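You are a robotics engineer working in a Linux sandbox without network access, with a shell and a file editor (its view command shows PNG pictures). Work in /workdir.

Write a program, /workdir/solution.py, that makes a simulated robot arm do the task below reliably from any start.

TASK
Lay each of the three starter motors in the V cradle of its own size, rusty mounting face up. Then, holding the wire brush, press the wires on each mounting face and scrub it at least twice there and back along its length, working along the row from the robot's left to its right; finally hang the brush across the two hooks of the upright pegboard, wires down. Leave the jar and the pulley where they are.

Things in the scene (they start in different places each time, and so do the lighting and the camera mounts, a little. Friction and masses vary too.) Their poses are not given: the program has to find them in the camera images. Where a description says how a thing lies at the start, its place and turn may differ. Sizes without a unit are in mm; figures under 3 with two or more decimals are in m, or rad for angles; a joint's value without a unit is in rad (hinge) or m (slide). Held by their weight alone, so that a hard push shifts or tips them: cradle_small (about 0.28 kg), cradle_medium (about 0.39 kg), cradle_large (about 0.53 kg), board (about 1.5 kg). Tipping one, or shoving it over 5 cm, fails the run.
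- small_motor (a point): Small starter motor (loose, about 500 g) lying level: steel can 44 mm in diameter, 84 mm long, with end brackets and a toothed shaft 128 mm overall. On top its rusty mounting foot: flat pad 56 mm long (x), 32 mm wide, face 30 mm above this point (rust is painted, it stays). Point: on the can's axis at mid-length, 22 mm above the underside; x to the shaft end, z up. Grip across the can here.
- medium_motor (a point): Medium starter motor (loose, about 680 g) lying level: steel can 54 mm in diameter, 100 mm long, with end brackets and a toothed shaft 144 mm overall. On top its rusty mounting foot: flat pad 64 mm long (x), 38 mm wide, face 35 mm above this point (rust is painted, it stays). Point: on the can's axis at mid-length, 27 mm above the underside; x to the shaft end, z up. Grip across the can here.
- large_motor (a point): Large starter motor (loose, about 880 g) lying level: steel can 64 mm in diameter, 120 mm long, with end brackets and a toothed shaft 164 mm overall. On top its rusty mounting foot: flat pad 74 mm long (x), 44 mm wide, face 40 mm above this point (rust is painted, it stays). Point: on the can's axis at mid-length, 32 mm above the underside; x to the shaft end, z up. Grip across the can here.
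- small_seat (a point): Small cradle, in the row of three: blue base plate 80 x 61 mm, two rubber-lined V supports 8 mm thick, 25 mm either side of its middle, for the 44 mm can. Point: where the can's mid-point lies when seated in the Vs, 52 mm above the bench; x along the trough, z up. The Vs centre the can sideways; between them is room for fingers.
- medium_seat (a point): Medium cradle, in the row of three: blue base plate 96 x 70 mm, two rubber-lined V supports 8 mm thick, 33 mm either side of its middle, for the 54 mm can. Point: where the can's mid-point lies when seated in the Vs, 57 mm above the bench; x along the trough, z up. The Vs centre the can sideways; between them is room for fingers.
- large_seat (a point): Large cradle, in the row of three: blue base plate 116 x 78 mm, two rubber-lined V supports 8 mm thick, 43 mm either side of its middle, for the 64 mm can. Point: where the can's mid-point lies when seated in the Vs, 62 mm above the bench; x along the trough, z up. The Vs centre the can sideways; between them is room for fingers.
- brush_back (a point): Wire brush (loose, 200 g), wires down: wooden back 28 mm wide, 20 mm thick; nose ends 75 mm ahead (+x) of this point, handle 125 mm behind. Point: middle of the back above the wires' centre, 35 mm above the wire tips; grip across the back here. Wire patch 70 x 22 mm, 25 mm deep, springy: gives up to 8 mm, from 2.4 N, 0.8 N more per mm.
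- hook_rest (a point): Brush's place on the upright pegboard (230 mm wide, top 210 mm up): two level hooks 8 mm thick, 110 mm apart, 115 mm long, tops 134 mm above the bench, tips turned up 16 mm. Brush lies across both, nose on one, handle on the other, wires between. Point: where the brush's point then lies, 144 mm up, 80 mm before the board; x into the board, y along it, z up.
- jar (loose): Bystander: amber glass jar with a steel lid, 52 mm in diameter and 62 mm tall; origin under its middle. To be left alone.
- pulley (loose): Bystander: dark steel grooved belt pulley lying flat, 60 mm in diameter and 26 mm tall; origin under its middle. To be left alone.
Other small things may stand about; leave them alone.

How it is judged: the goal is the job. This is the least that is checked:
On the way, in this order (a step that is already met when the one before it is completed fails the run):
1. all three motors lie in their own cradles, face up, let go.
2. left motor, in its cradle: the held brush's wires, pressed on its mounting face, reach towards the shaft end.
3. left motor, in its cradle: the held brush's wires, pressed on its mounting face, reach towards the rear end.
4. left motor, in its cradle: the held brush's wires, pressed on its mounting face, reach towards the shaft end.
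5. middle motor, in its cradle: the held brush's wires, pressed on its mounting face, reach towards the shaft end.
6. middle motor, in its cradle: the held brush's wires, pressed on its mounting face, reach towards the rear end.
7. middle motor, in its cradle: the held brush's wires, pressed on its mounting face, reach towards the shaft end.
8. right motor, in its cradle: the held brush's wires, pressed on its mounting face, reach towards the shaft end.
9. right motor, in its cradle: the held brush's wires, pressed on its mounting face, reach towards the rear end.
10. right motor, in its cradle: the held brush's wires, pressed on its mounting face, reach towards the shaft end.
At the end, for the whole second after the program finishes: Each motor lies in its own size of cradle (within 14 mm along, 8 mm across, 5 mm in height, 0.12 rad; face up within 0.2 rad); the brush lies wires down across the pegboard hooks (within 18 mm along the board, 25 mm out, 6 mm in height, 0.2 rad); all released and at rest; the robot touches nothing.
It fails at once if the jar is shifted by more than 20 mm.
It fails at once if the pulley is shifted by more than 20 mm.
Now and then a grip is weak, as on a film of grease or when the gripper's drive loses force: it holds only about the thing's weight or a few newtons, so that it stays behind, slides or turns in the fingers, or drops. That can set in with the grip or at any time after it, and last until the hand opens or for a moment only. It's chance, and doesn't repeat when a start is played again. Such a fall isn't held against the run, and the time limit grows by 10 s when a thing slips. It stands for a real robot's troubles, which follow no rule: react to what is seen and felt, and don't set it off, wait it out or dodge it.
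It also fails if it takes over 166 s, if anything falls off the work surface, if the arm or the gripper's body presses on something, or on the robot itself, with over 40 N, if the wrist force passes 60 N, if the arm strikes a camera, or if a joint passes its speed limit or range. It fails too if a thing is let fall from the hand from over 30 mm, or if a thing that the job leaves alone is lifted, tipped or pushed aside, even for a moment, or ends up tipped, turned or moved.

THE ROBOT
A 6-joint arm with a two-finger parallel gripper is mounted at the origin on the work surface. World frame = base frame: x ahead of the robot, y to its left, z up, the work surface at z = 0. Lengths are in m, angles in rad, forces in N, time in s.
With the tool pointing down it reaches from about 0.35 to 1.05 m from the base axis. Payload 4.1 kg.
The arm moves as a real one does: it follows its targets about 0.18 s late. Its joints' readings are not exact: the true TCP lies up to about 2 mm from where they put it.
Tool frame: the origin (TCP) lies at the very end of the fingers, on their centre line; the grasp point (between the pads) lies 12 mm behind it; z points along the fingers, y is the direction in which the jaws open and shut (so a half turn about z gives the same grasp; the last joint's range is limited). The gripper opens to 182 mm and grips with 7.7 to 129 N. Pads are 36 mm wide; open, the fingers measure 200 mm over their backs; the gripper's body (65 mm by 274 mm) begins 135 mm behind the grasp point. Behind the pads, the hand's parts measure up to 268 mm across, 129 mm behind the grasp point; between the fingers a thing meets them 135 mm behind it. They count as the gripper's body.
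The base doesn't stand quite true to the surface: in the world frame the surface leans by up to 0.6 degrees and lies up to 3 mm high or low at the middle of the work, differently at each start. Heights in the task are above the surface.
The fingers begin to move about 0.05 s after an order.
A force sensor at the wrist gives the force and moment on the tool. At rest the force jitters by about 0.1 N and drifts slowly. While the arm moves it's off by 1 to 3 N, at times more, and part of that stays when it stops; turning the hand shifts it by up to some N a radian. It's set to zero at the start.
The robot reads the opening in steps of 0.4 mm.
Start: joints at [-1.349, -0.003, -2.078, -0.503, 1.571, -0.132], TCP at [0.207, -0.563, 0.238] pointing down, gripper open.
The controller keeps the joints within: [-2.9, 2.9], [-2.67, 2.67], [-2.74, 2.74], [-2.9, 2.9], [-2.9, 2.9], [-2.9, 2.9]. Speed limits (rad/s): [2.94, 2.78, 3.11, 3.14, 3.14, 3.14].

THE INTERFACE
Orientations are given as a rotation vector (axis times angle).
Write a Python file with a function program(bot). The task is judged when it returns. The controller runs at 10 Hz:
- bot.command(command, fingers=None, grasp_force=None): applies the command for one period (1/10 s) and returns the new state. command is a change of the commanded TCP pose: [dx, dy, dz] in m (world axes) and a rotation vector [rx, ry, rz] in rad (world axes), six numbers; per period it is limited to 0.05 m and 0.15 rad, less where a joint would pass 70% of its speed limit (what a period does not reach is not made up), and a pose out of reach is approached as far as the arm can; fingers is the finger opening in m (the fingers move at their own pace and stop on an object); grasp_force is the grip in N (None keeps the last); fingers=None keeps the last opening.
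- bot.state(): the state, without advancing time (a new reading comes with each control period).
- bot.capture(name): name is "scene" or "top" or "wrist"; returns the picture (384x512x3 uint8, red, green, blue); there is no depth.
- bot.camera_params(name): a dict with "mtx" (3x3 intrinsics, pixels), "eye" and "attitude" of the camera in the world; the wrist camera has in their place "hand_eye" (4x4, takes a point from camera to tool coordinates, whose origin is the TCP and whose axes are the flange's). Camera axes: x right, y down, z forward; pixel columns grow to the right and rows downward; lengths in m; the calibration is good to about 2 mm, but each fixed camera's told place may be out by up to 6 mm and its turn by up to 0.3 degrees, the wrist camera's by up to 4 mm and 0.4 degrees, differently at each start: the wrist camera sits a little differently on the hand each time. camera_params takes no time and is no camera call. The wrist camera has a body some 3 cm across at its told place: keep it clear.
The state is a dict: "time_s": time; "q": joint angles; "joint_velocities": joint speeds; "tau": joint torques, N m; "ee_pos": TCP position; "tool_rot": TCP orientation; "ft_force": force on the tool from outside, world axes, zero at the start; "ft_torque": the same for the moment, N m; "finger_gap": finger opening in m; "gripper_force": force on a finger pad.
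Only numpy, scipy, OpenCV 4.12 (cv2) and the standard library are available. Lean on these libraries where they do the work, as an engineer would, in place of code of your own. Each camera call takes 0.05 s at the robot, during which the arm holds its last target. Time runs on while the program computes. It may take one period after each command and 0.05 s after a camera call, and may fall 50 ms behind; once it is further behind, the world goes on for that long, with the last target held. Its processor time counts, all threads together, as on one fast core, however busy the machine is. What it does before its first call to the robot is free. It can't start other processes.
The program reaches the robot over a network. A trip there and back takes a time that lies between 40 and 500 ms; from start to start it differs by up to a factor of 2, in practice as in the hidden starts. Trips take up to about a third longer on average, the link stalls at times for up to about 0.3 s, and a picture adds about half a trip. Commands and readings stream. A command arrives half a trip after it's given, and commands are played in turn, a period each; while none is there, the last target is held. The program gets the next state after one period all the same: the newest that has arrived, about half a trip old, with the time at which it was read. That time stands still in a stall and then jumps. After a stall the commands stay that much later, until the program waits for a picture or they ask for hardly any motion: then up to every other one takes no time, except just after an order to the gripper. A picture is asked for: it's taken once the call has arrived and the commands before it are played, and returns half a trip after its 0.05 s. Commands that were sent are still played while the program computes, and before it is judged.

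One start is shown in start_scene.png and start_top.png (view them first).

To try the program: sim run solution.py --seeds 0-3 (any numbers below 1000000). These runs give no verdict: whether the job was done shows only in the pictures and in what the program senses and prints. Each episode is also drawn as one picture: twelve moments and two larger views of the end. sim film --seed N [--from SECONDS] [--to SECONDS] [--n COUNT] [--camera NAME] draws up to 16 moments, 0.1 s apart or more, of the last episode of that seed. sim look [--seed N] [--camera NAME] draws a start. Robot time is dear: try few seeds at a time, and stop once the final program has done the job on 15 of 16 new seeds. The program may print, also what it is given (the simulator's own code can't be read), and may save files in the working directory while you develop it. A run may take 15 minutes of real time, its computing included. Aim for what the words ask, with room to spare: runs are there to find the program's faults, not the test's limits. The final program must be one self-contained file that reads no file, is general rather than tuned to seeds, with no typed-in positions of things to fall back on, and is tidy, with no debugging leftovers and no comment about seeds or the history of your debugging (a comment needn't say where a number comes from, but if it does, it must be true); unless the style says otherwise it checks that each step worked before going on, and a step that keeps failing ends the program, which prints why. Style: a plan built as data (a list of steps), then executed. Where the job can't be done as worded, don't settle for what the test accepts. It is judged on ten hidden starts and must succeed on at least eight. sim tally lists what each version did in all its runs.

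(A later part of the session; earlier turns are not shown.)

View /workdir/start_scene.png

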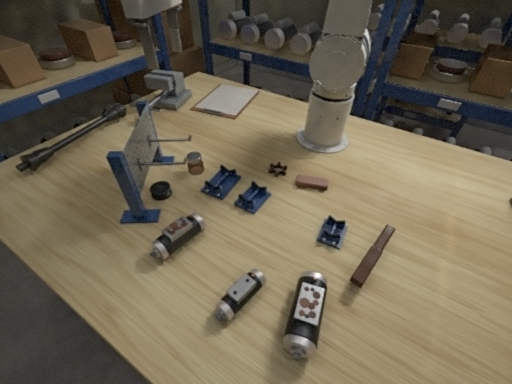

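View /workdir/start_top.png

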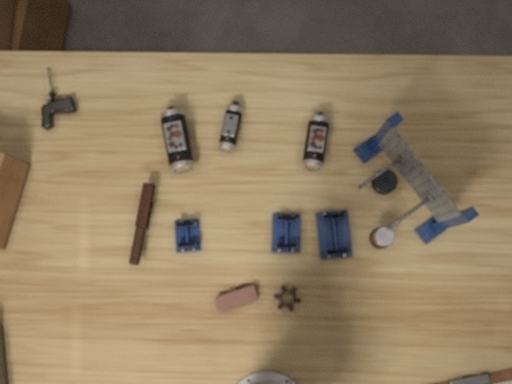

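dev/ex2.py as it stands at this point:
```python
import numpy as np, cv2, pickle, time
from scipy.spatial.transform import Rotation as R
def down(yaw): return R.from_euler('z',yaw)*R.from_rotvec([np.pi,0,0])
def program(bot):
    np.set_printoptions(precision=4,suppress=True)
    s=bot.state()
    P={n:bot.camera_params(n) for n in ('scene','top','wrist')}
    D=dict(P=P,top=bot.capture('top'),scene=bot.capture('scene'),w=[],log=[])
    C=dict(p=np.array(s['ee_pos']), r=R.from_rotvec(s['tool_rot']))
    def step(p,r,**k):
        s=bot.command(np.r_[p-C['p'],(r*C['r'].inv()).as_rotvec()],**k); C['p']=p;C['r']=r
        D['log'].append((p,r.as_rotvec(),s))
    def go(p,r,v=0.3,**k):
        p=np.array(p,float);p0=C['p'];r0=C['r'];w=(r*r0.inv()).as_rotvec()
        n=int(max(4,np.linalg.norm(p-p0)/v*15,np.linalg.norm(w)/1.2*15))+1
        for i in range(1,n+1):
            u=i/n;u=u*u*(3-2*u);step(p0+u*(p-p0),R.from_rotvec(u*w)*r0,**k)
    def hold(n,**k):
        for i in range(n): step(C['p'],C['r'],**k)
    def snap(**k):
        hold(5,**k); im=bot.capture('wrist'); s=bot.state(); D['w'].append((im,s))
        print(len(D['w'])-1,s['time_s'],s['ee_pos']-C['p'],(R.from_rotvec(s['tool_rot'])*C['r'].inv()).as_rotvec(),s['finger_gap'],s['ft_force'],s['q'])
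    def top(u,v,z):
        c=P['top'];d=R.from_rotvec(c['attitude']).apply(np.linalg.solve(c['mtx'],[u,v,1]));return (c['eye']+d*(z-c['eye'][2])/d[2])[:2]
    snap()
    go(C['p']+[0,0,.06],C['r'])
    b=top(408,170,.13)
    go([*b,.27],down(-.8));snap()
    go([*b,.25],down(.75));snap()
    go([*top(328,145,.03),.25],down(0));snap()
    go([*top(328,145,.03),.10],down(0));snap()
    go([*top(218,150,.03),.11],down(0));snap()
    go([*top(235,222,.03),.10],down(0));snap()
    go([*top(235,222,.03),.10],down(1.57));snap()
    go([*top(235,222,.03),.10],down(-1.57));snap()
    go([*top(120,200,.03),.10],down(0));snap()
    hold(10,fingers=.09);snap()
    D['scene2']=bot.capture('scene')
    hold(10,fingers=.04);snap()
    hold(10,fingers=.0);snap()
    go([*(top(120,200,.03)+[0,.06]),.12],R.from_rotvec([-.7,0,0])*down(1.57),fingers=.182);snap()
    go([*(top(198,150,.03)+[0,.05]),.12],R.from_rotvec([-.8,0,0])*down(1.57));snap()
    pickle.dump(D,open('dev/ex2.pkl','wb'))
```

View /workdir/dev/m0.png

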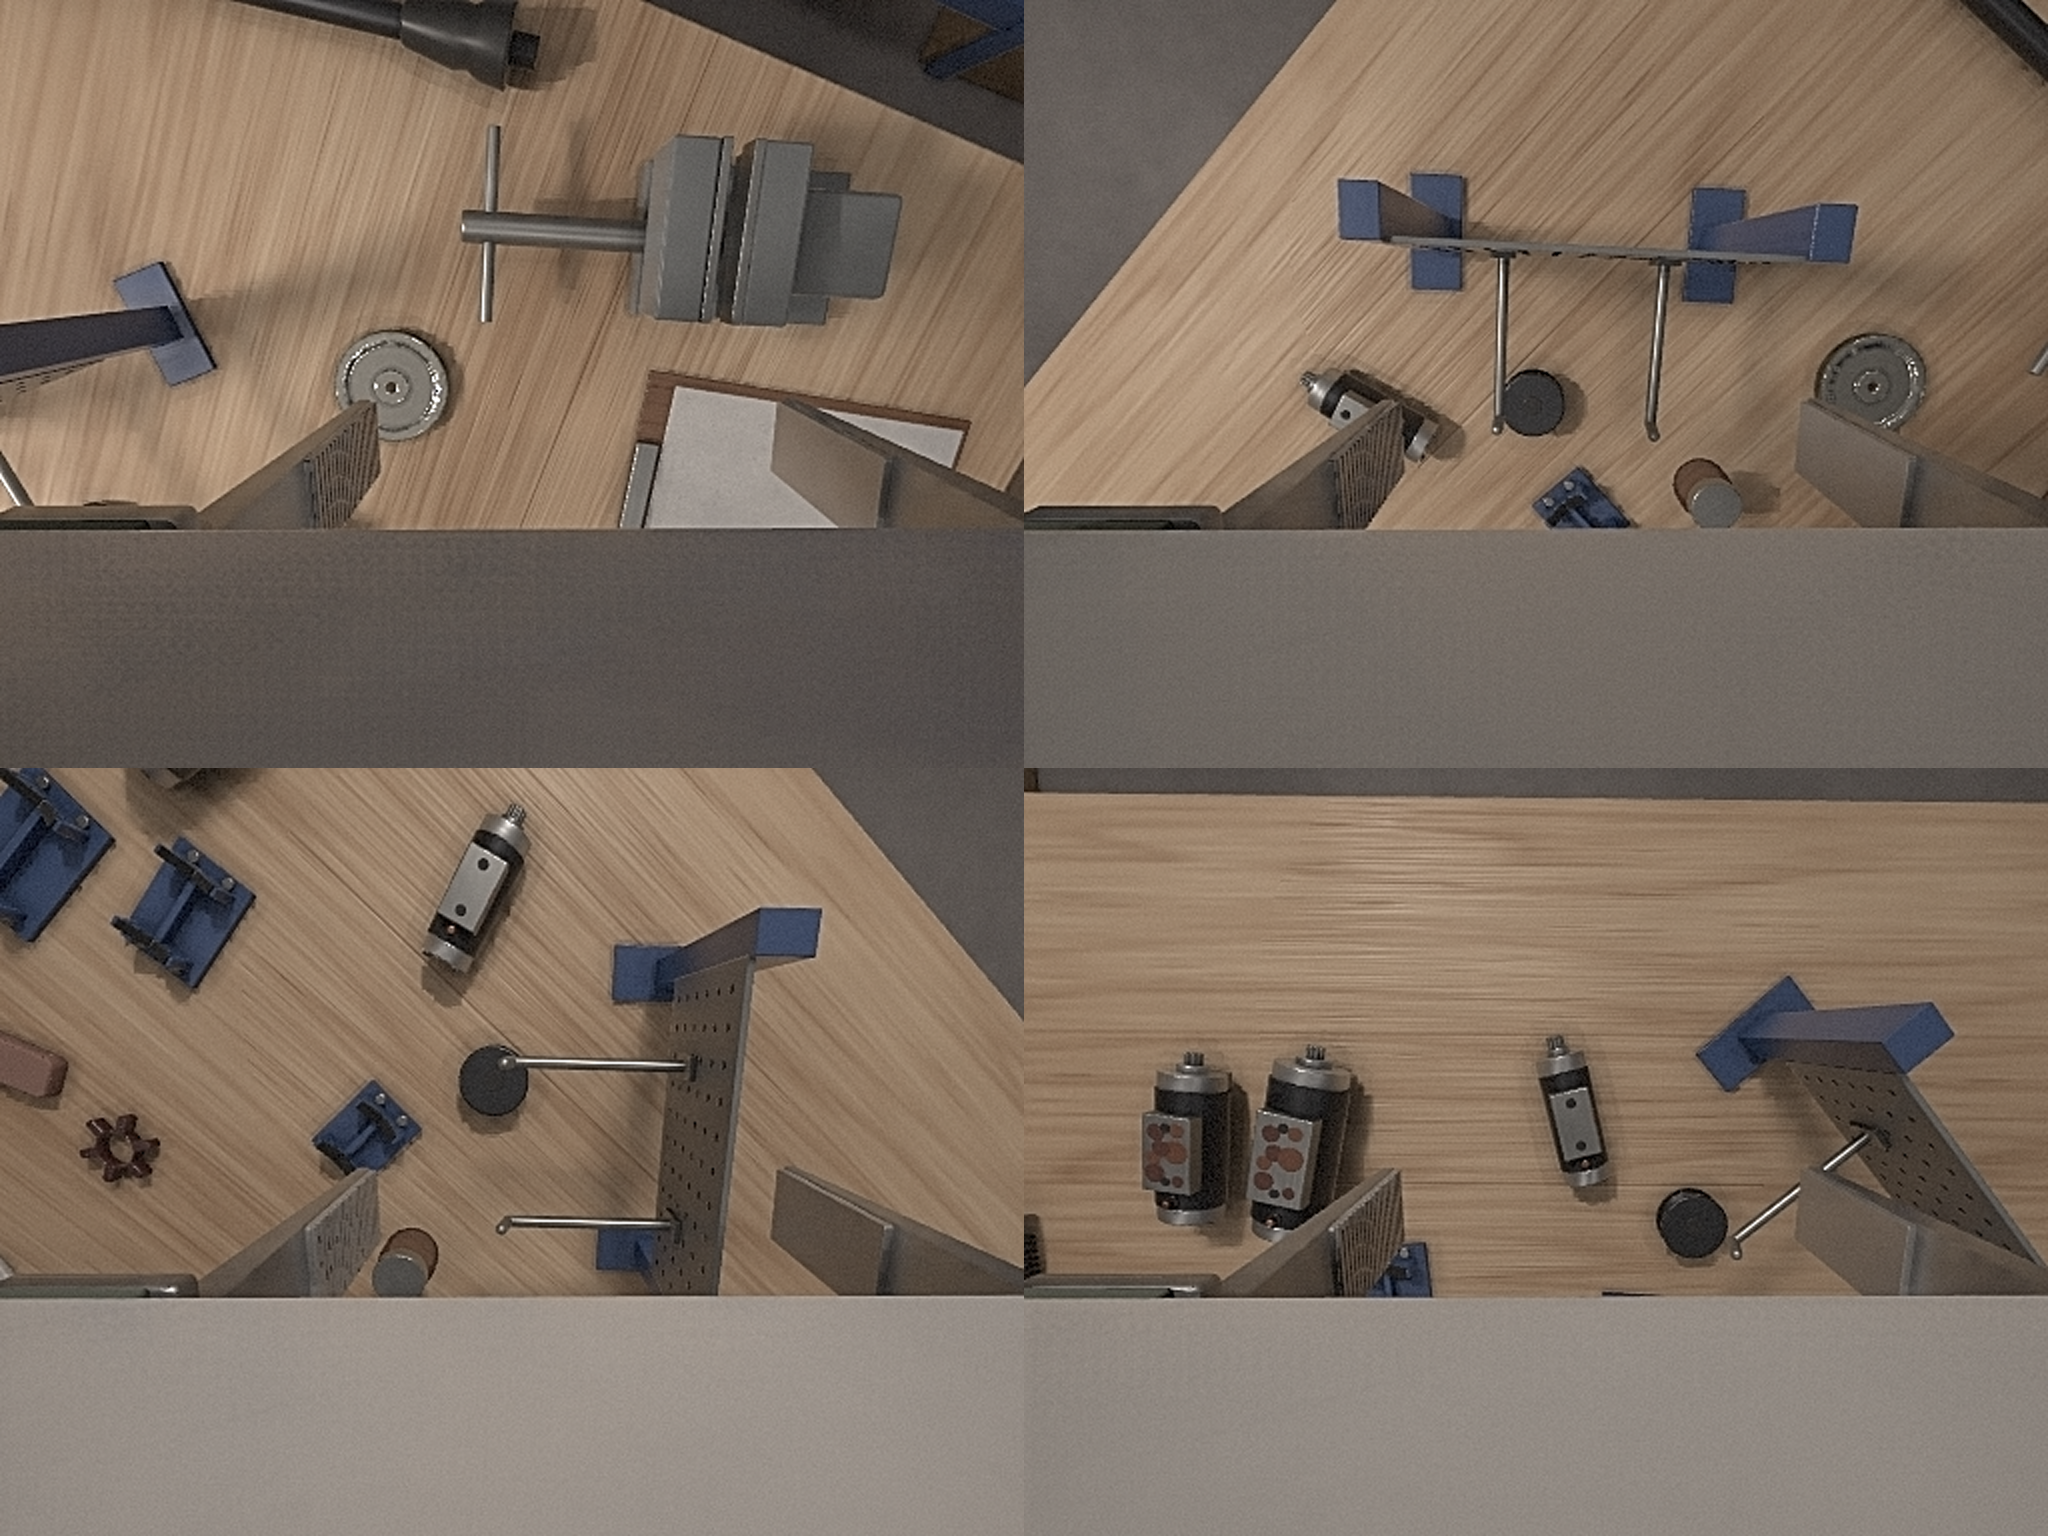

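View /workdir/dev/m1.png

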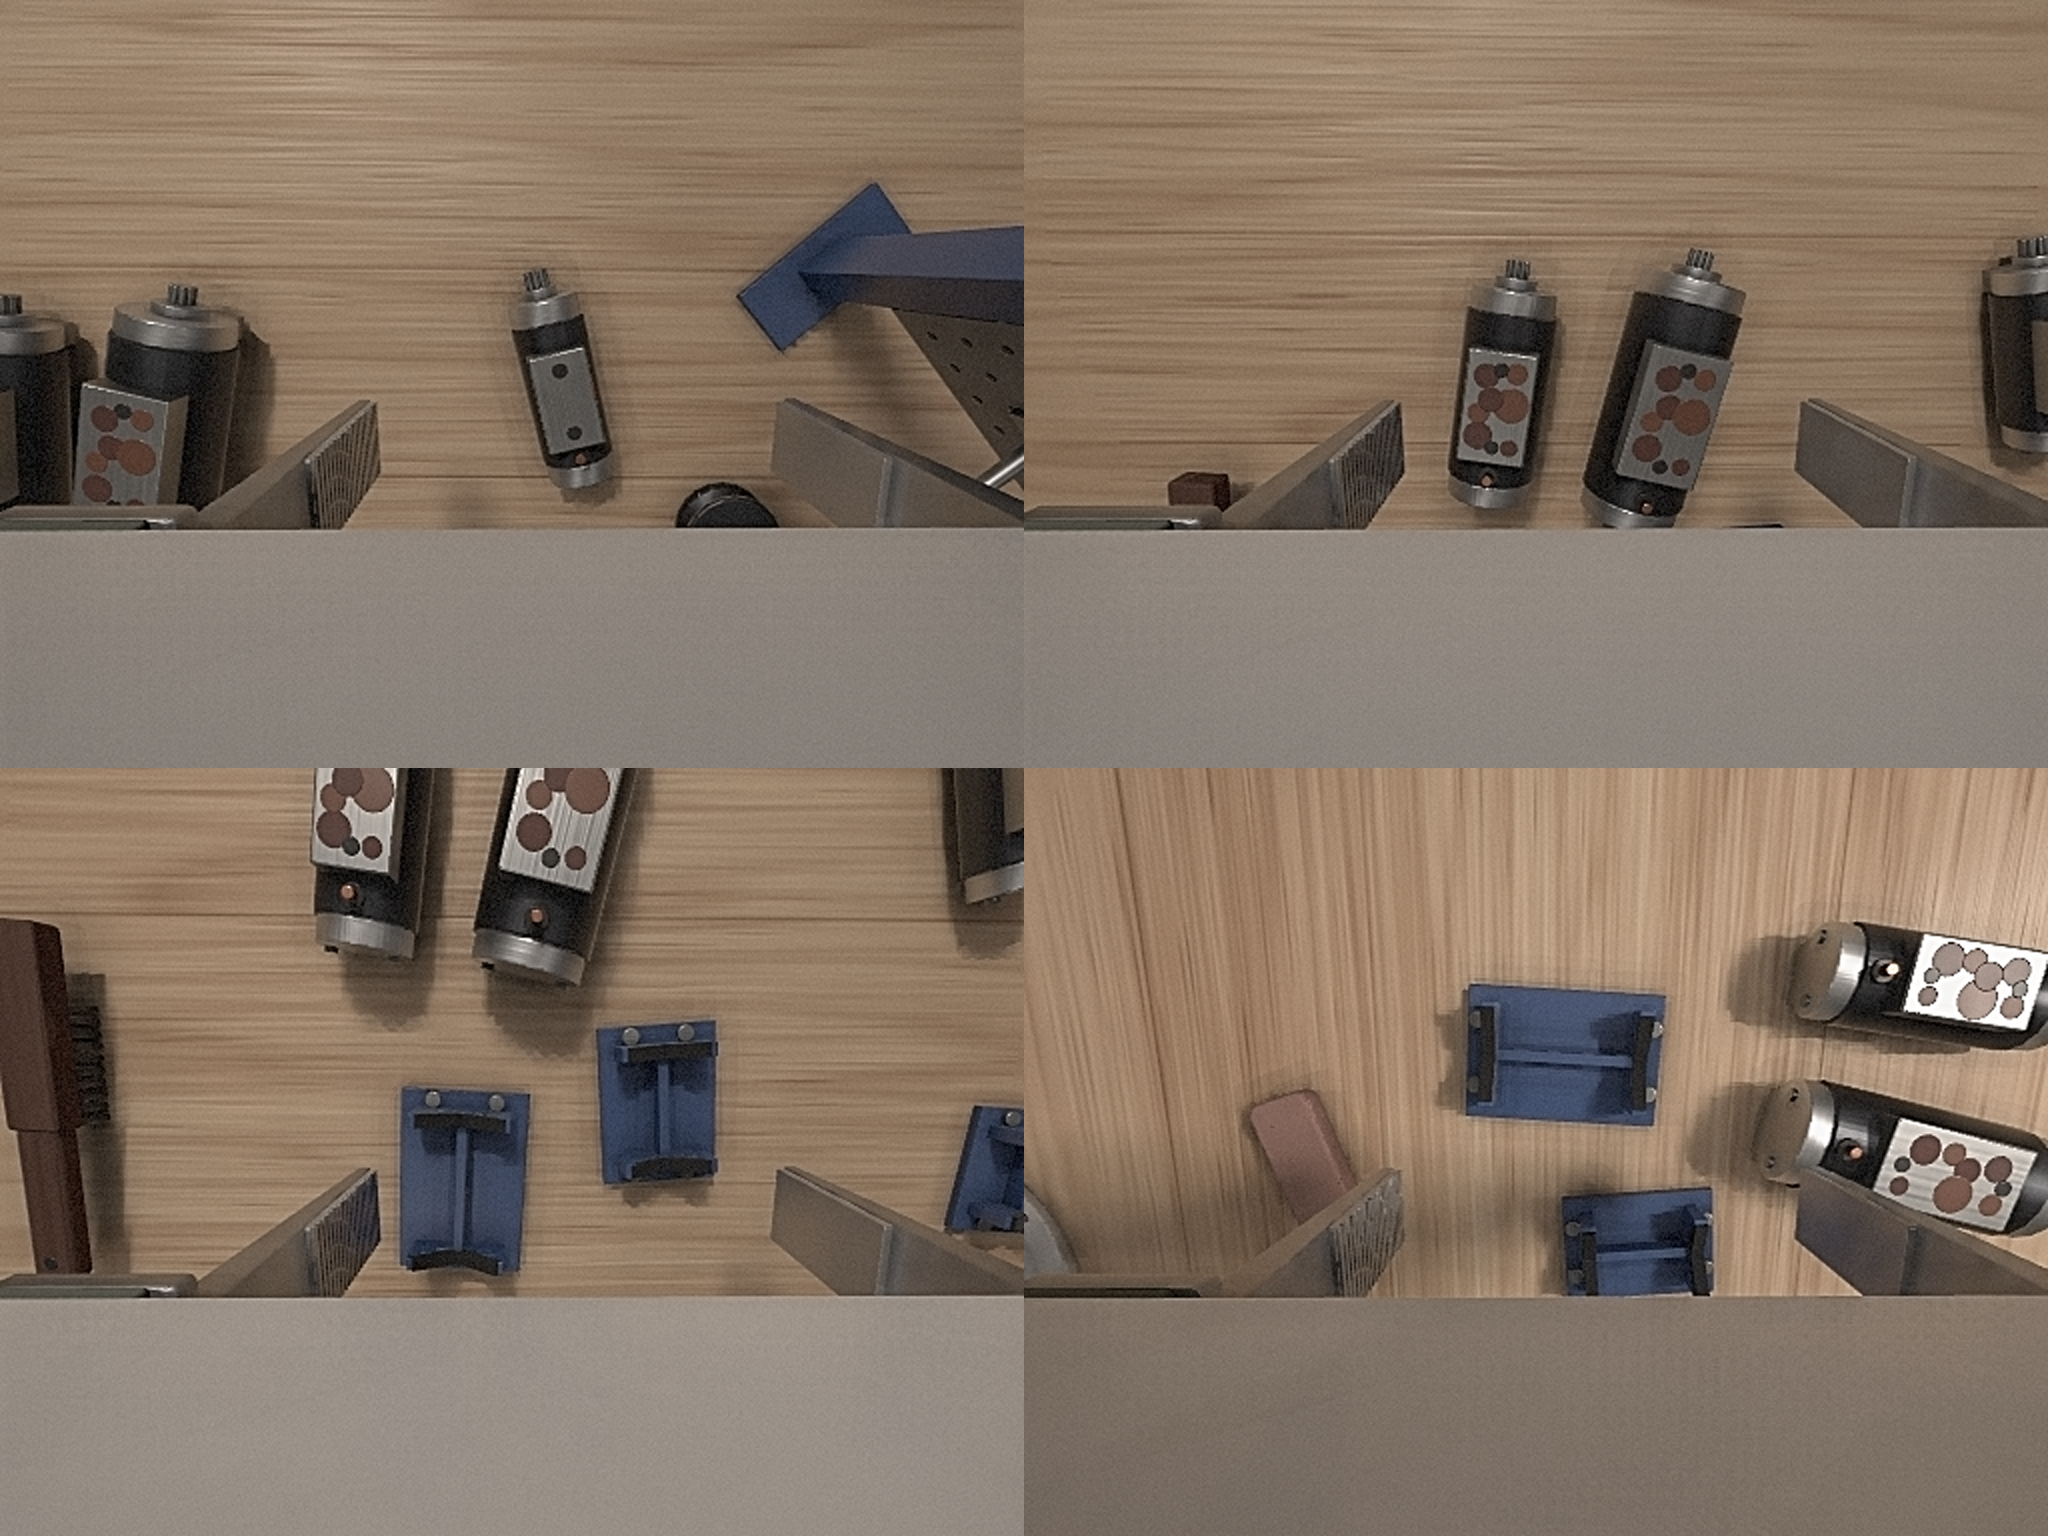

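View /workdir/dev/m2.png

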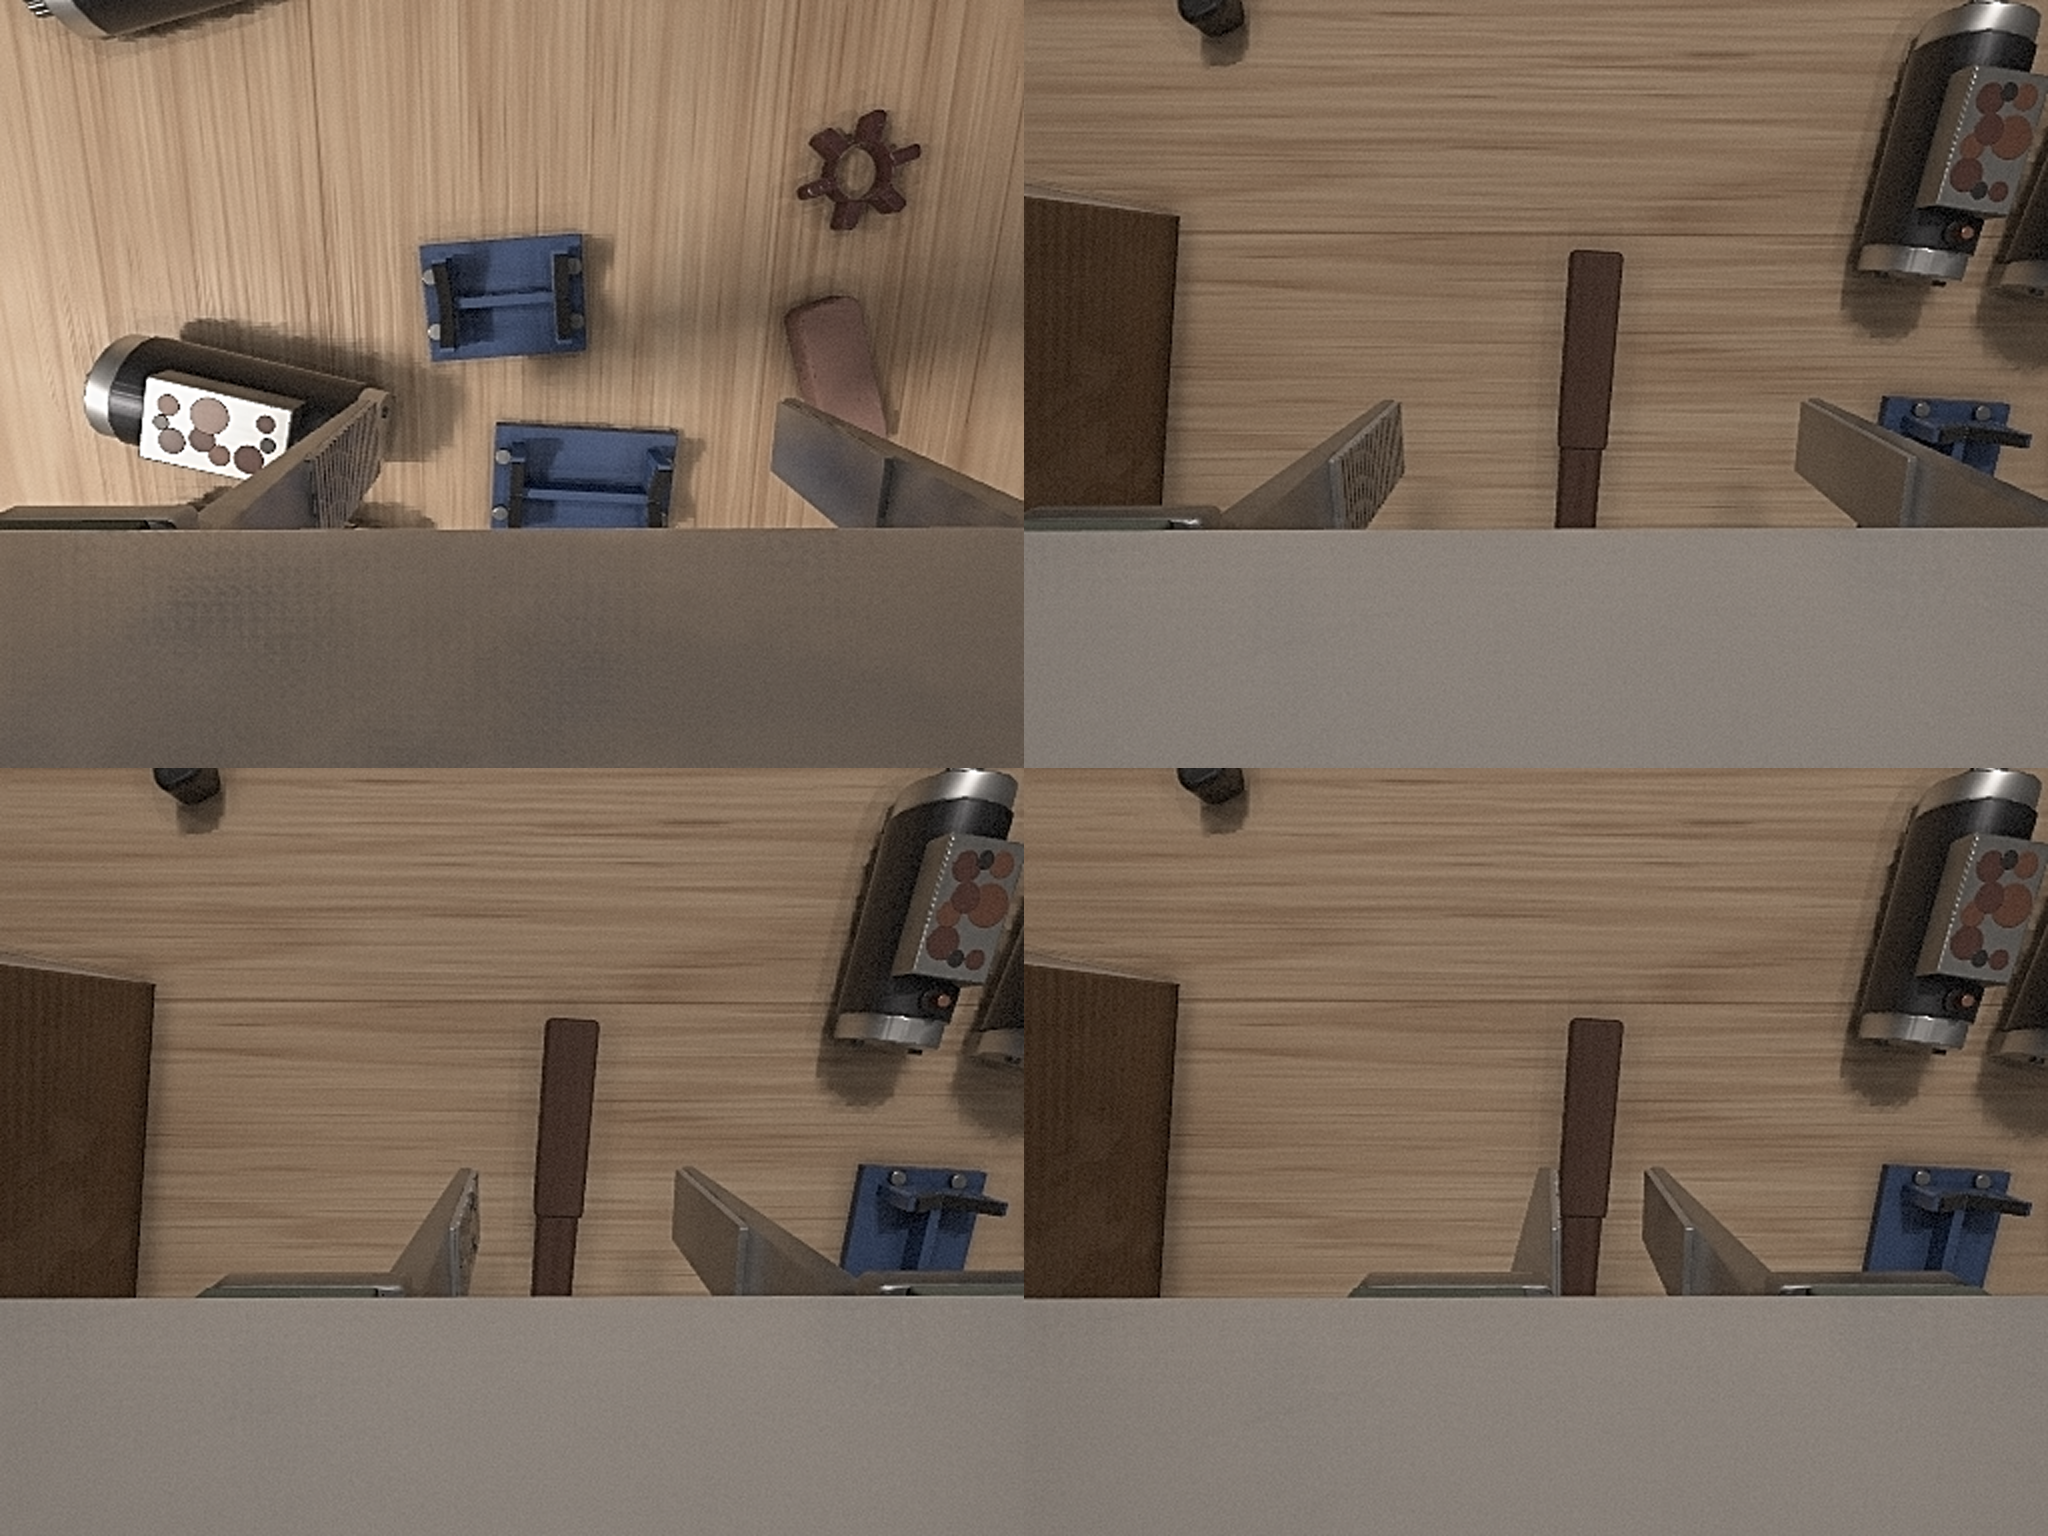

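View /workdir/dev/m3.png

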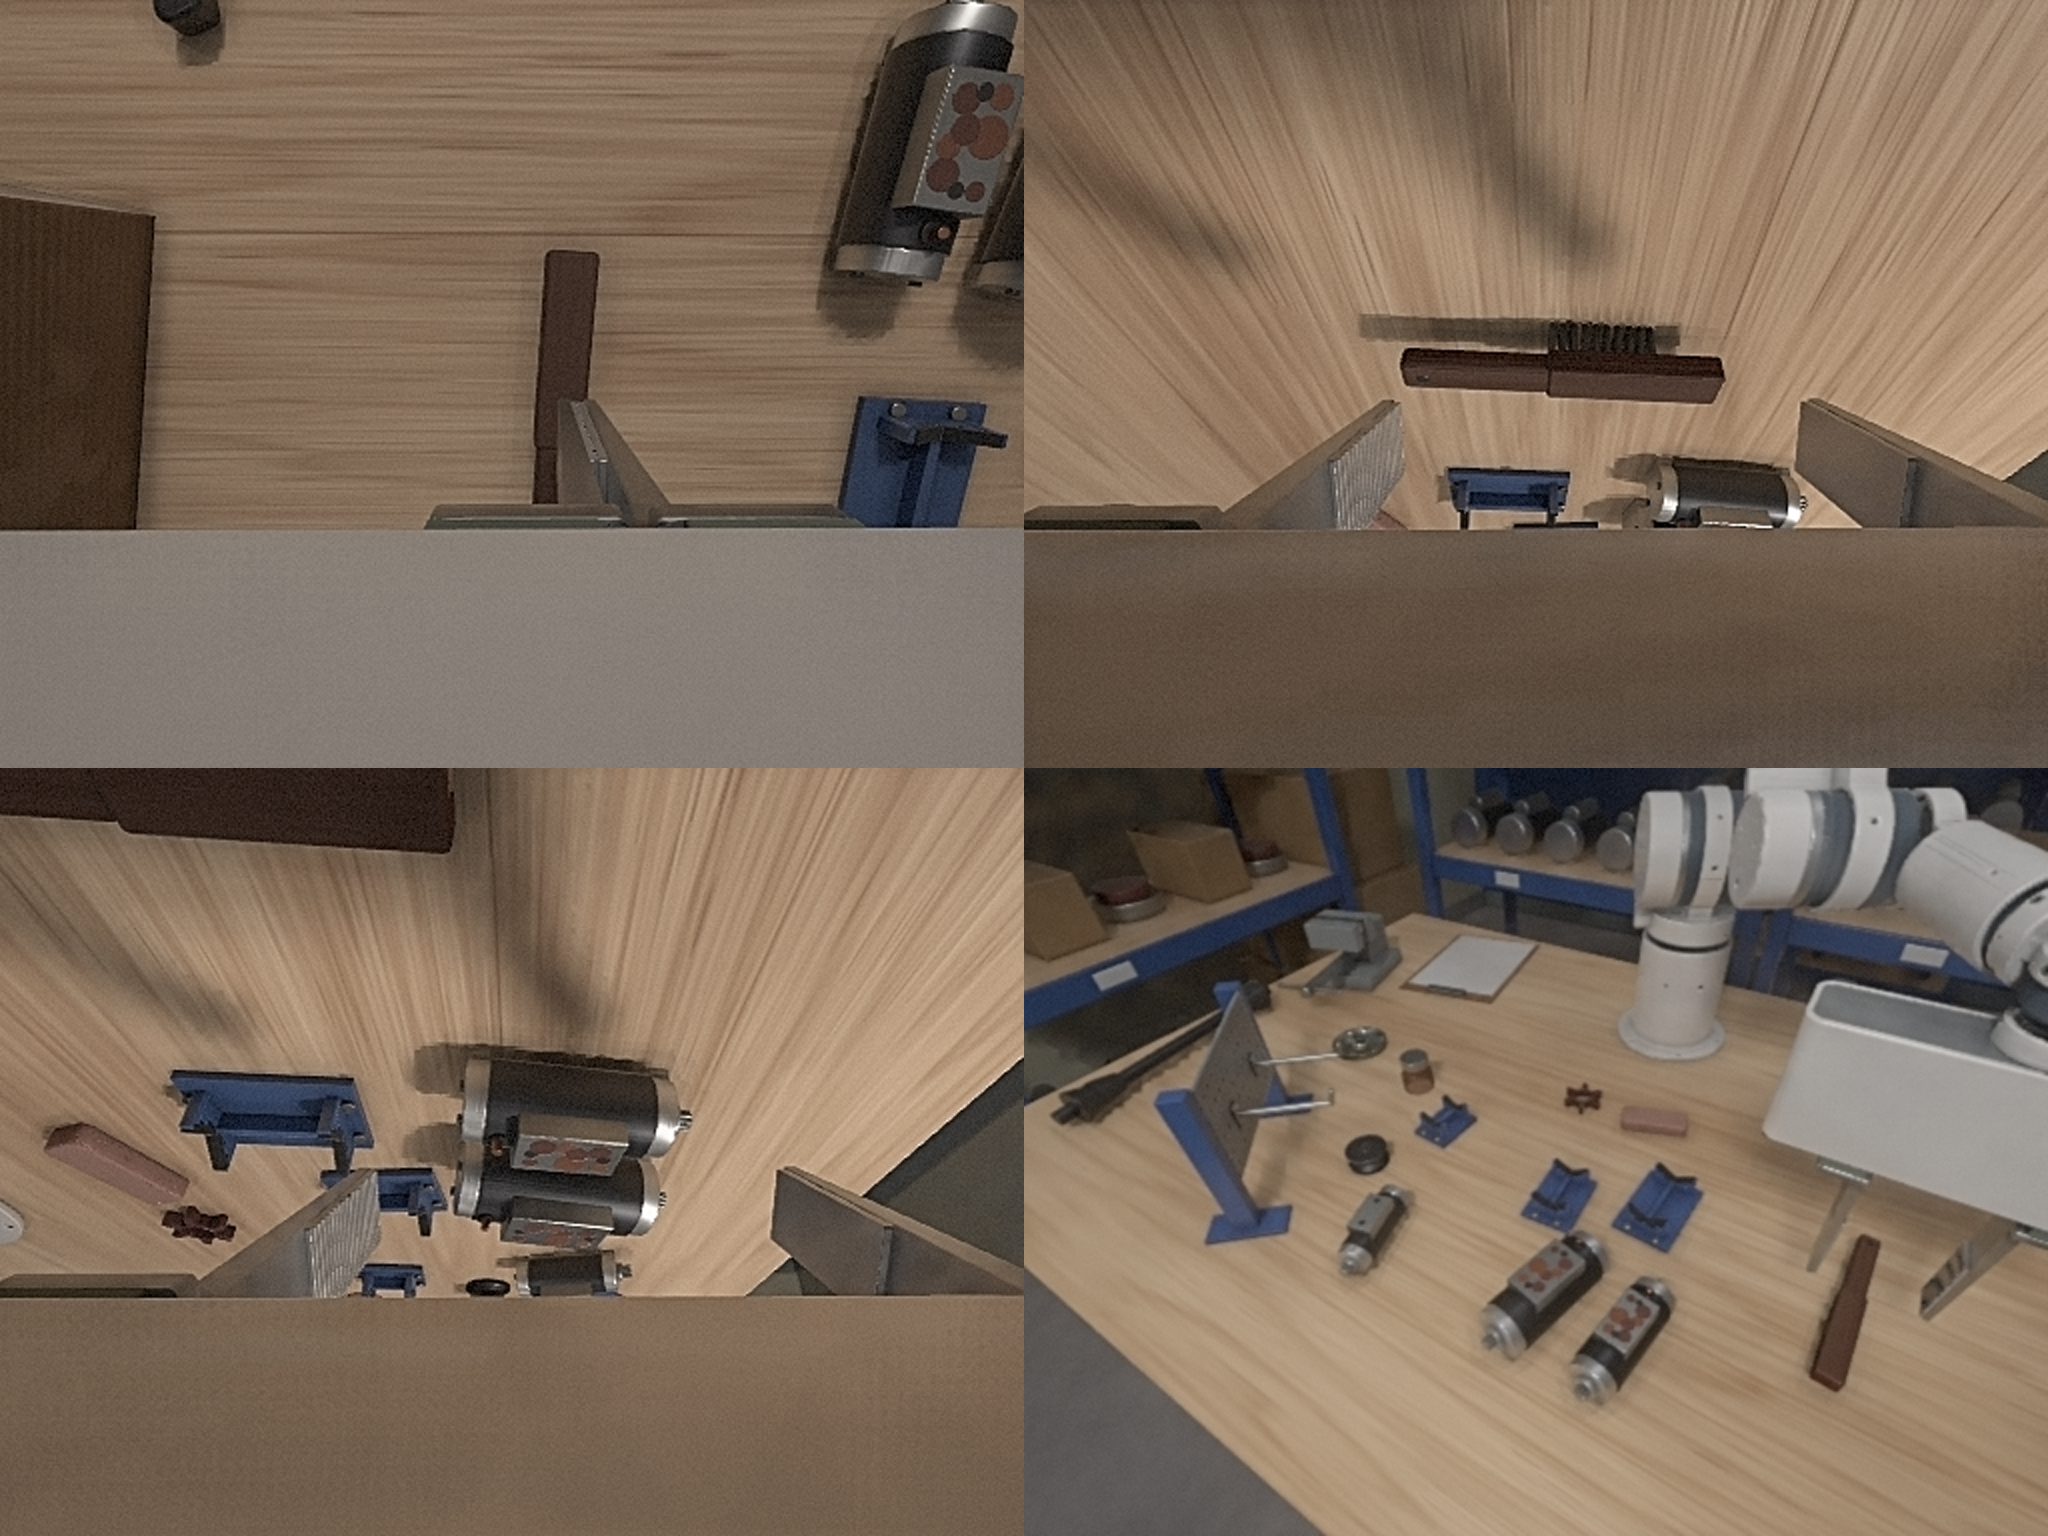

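```bash
cd /workdir; cat > dev/g.py <<'E'
import cv2,numpy as np,pickle
from scipy.spatial.transform import Rotation as R
np.set_printoptions(precision=4,suppress=True)
D=pickle.load(open('dev/ex2.pkl','rb'));P=D['P']['wrist'];K=P['mtx']
def cam(i):
    s=D['w'][i][1];T=np.eye(4);T[:3,:3]=R.from_rotvec(s['tool_rot']).as_matrix();T[:3,3]=s['ee_pos'];return T@P['hand_eye']
def ray(i,u,v):
    T=cam(i);u=(u%1024)/2-.25;v=(v%768)/2-.25;d=T[:3,:3]@np.linalg.solve(K,[u,v,1]);return T[:3,3],d/np.linalg.norm(d)
def tri(*o):
    A=0;b=0
    for x in o:
        e,d=ray(*x);M=np.eye(3)-np.outer(d,d);A=A+M;b=b+M@e
    return np.linalg.solve(A,b)
def pl(i,u,v,z):
    e,d=ray(i,u,v);return e+d*(z-e[2])/d[2]
def ortho(i,c,yaw,hw,hh,s):
    T=cam(i);a,b=np.meshgrid(np.arange(-hw*s,hw*s)/s/1e3,-np.arange(-hh*s,hh*s)/s/1e3)
    X=np.stack([c[0]+a*np.cos(yaw)-b*np.sin(yaw),c[1]+a*np.sin(yaw)+b*np.cos(yaw),c[2]+0*a],-1)
    q=(X-T[:3,3])@T[:3,:3]@K.T;m=(q[...,:2]/q[...,2:]).astype('f4')
    im=cv2.remap(D['w'][i][0][...,::-1],m,None,cv2.INTER_CUBIC);im=cv2.convertScaleAbs(im,alpha=1.5)
    for x in range(-hw,hw,10):
        cv2.line(im,((x+hw)*s,0),((x+hw)*s,12),(0,255,0));cv2.putText(im,str(x),((x+hw)*s-8,24),0,.35,(0,0,0))
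        for y in range(-hh,hh,10): cv2.circle(im,((x+hw)*s,(y+hh)*s),1,(0,255,0),-1)
    return im
if __name__=='__main__':
    print('post L top',tri((1,1338,180),(2,762,908),(3,1931,1003)),tri((1,1379,181),(2,755,957)))
    print('L top corners 2,3',tri((2,762,908),(3,1881,1042),(1,1340,238)),tri((2,822,909),(3,1931,1003),(1,1338,180)),tri((2,816,957),(3,1954,1033),(1,1379,181)))
    for n,o in dict(L=[(1338,180),(1379,181),(1380,239),(1340,238)],R=[(1817,204),(1858,205),(1849,263),(1809,261)]).items(): print(n,[pl(1,*x,.21) for x in o])
    for n,o in dict(L=[(1411,173),(1464,176),(1462,291),(1412,289)],R=[(1693,188),(1746,191),(1732,303),(1683,301)]).items(): print(n,[pl(1,*x,.008) for x in o])
    print('tips',tri((1,1497,430),(2,505,1062),(3,1736,1253)),tri((1,1654,436),(2,502,1227)),'roots',tri((1,1504,258),(2,690,1066)),tri((1,1663,266),(2,675,1224)))
    ims=[ortho(4,pl(4,567,402,.052)-[0,0,.03],.19,100,50,5),ortho(5,pl(5,1497,409,.062)-[0,0,.035],-.13,100,50,5),ortho(5,pl(5,1675,419,.072)-[0,0,.04],-.25,100,50,5)]
    im2=[ortho(7,pl(7,1565,1054,.006),-.04,100,50,5),ortho(8,pl(8,505,297,.006),.07,100,50,5),ortho(9,pl(9,1588,380,.045),-.09,100,50,5)]
    cv2.imwrite('dev/m.png',np.hstack([np.vstack(ims),np.vstack(im2)]))
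    print('plate',tri((6,402,1087),(7,1665,995)),tri((6,530,1094),(7,1654,1125),(8,497,423)))
    print('brush',tri((9,1572,252),(13,1724,378)),tri((9,1558,447),(13,1549,371)),tri((9,1606,449),(13,1549,396),(6,66,1128)))
E
python3 dev/g.py
```

View /workdir/dev/m.png

```text
post L top [ 0.7295 -0.3003  0.2111] [ 0.7324 -0.3147  0.1444]
L top corners 2,3 [ 0.7147 -0.2853  0.2166] [ 0.7335 -0.3067  0.2172] [ 0.7186 -0.3212  0.2157]
L [array([ 0.7364, -0.3053,  0.21  ]), array([ 0.7206, -0.3199,  0.21  ]), array([ 0.7011, -0.2977,  0.21  ]), array([ 0.7169, -0.2832,  0.21  ])]
R [array([ 0.5467, -0.4726,  0.21  ]), array([ 0.5307, -0.4874,  0.21  ]), array([ 0.5107, -0.465 ,  0.21  ]), array([ 0.527 , -0.4506,  0.21  ])]
L [array([ 0.7666, -0.3232,  0.008 ]), array([ 0.7318, -0.3536,  0.008 ]), array([ 0.6665, -0.279 ,  0.008 ]), array([ 0.7004, -0.2486,  0.008 ])]
R [array([ 0.5811, -0.486 ,  0.008 ]), array([ 0.5459, -0.5166,  0.008 ]), array([ 0.4818, -0.443 ,  0.008 ]), array([ 0.5153, -0.413 ,  0.008 ])]
tips [ 0.5743 -0.246   0.1489] [ 0.4939 -0.3186  0.1516] roots [ 0.651  -0.3336  0.1483] [ 0.5729 -0.4022  0.1485]
plate [0.4841 0.1831 0.0128] [0.4803 0.1061 0.0129]
brush [0.5706 0.3857 0.0506] [0.4638 0.3925 0.0504] [0.4634 0.3635 0.0468]
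```

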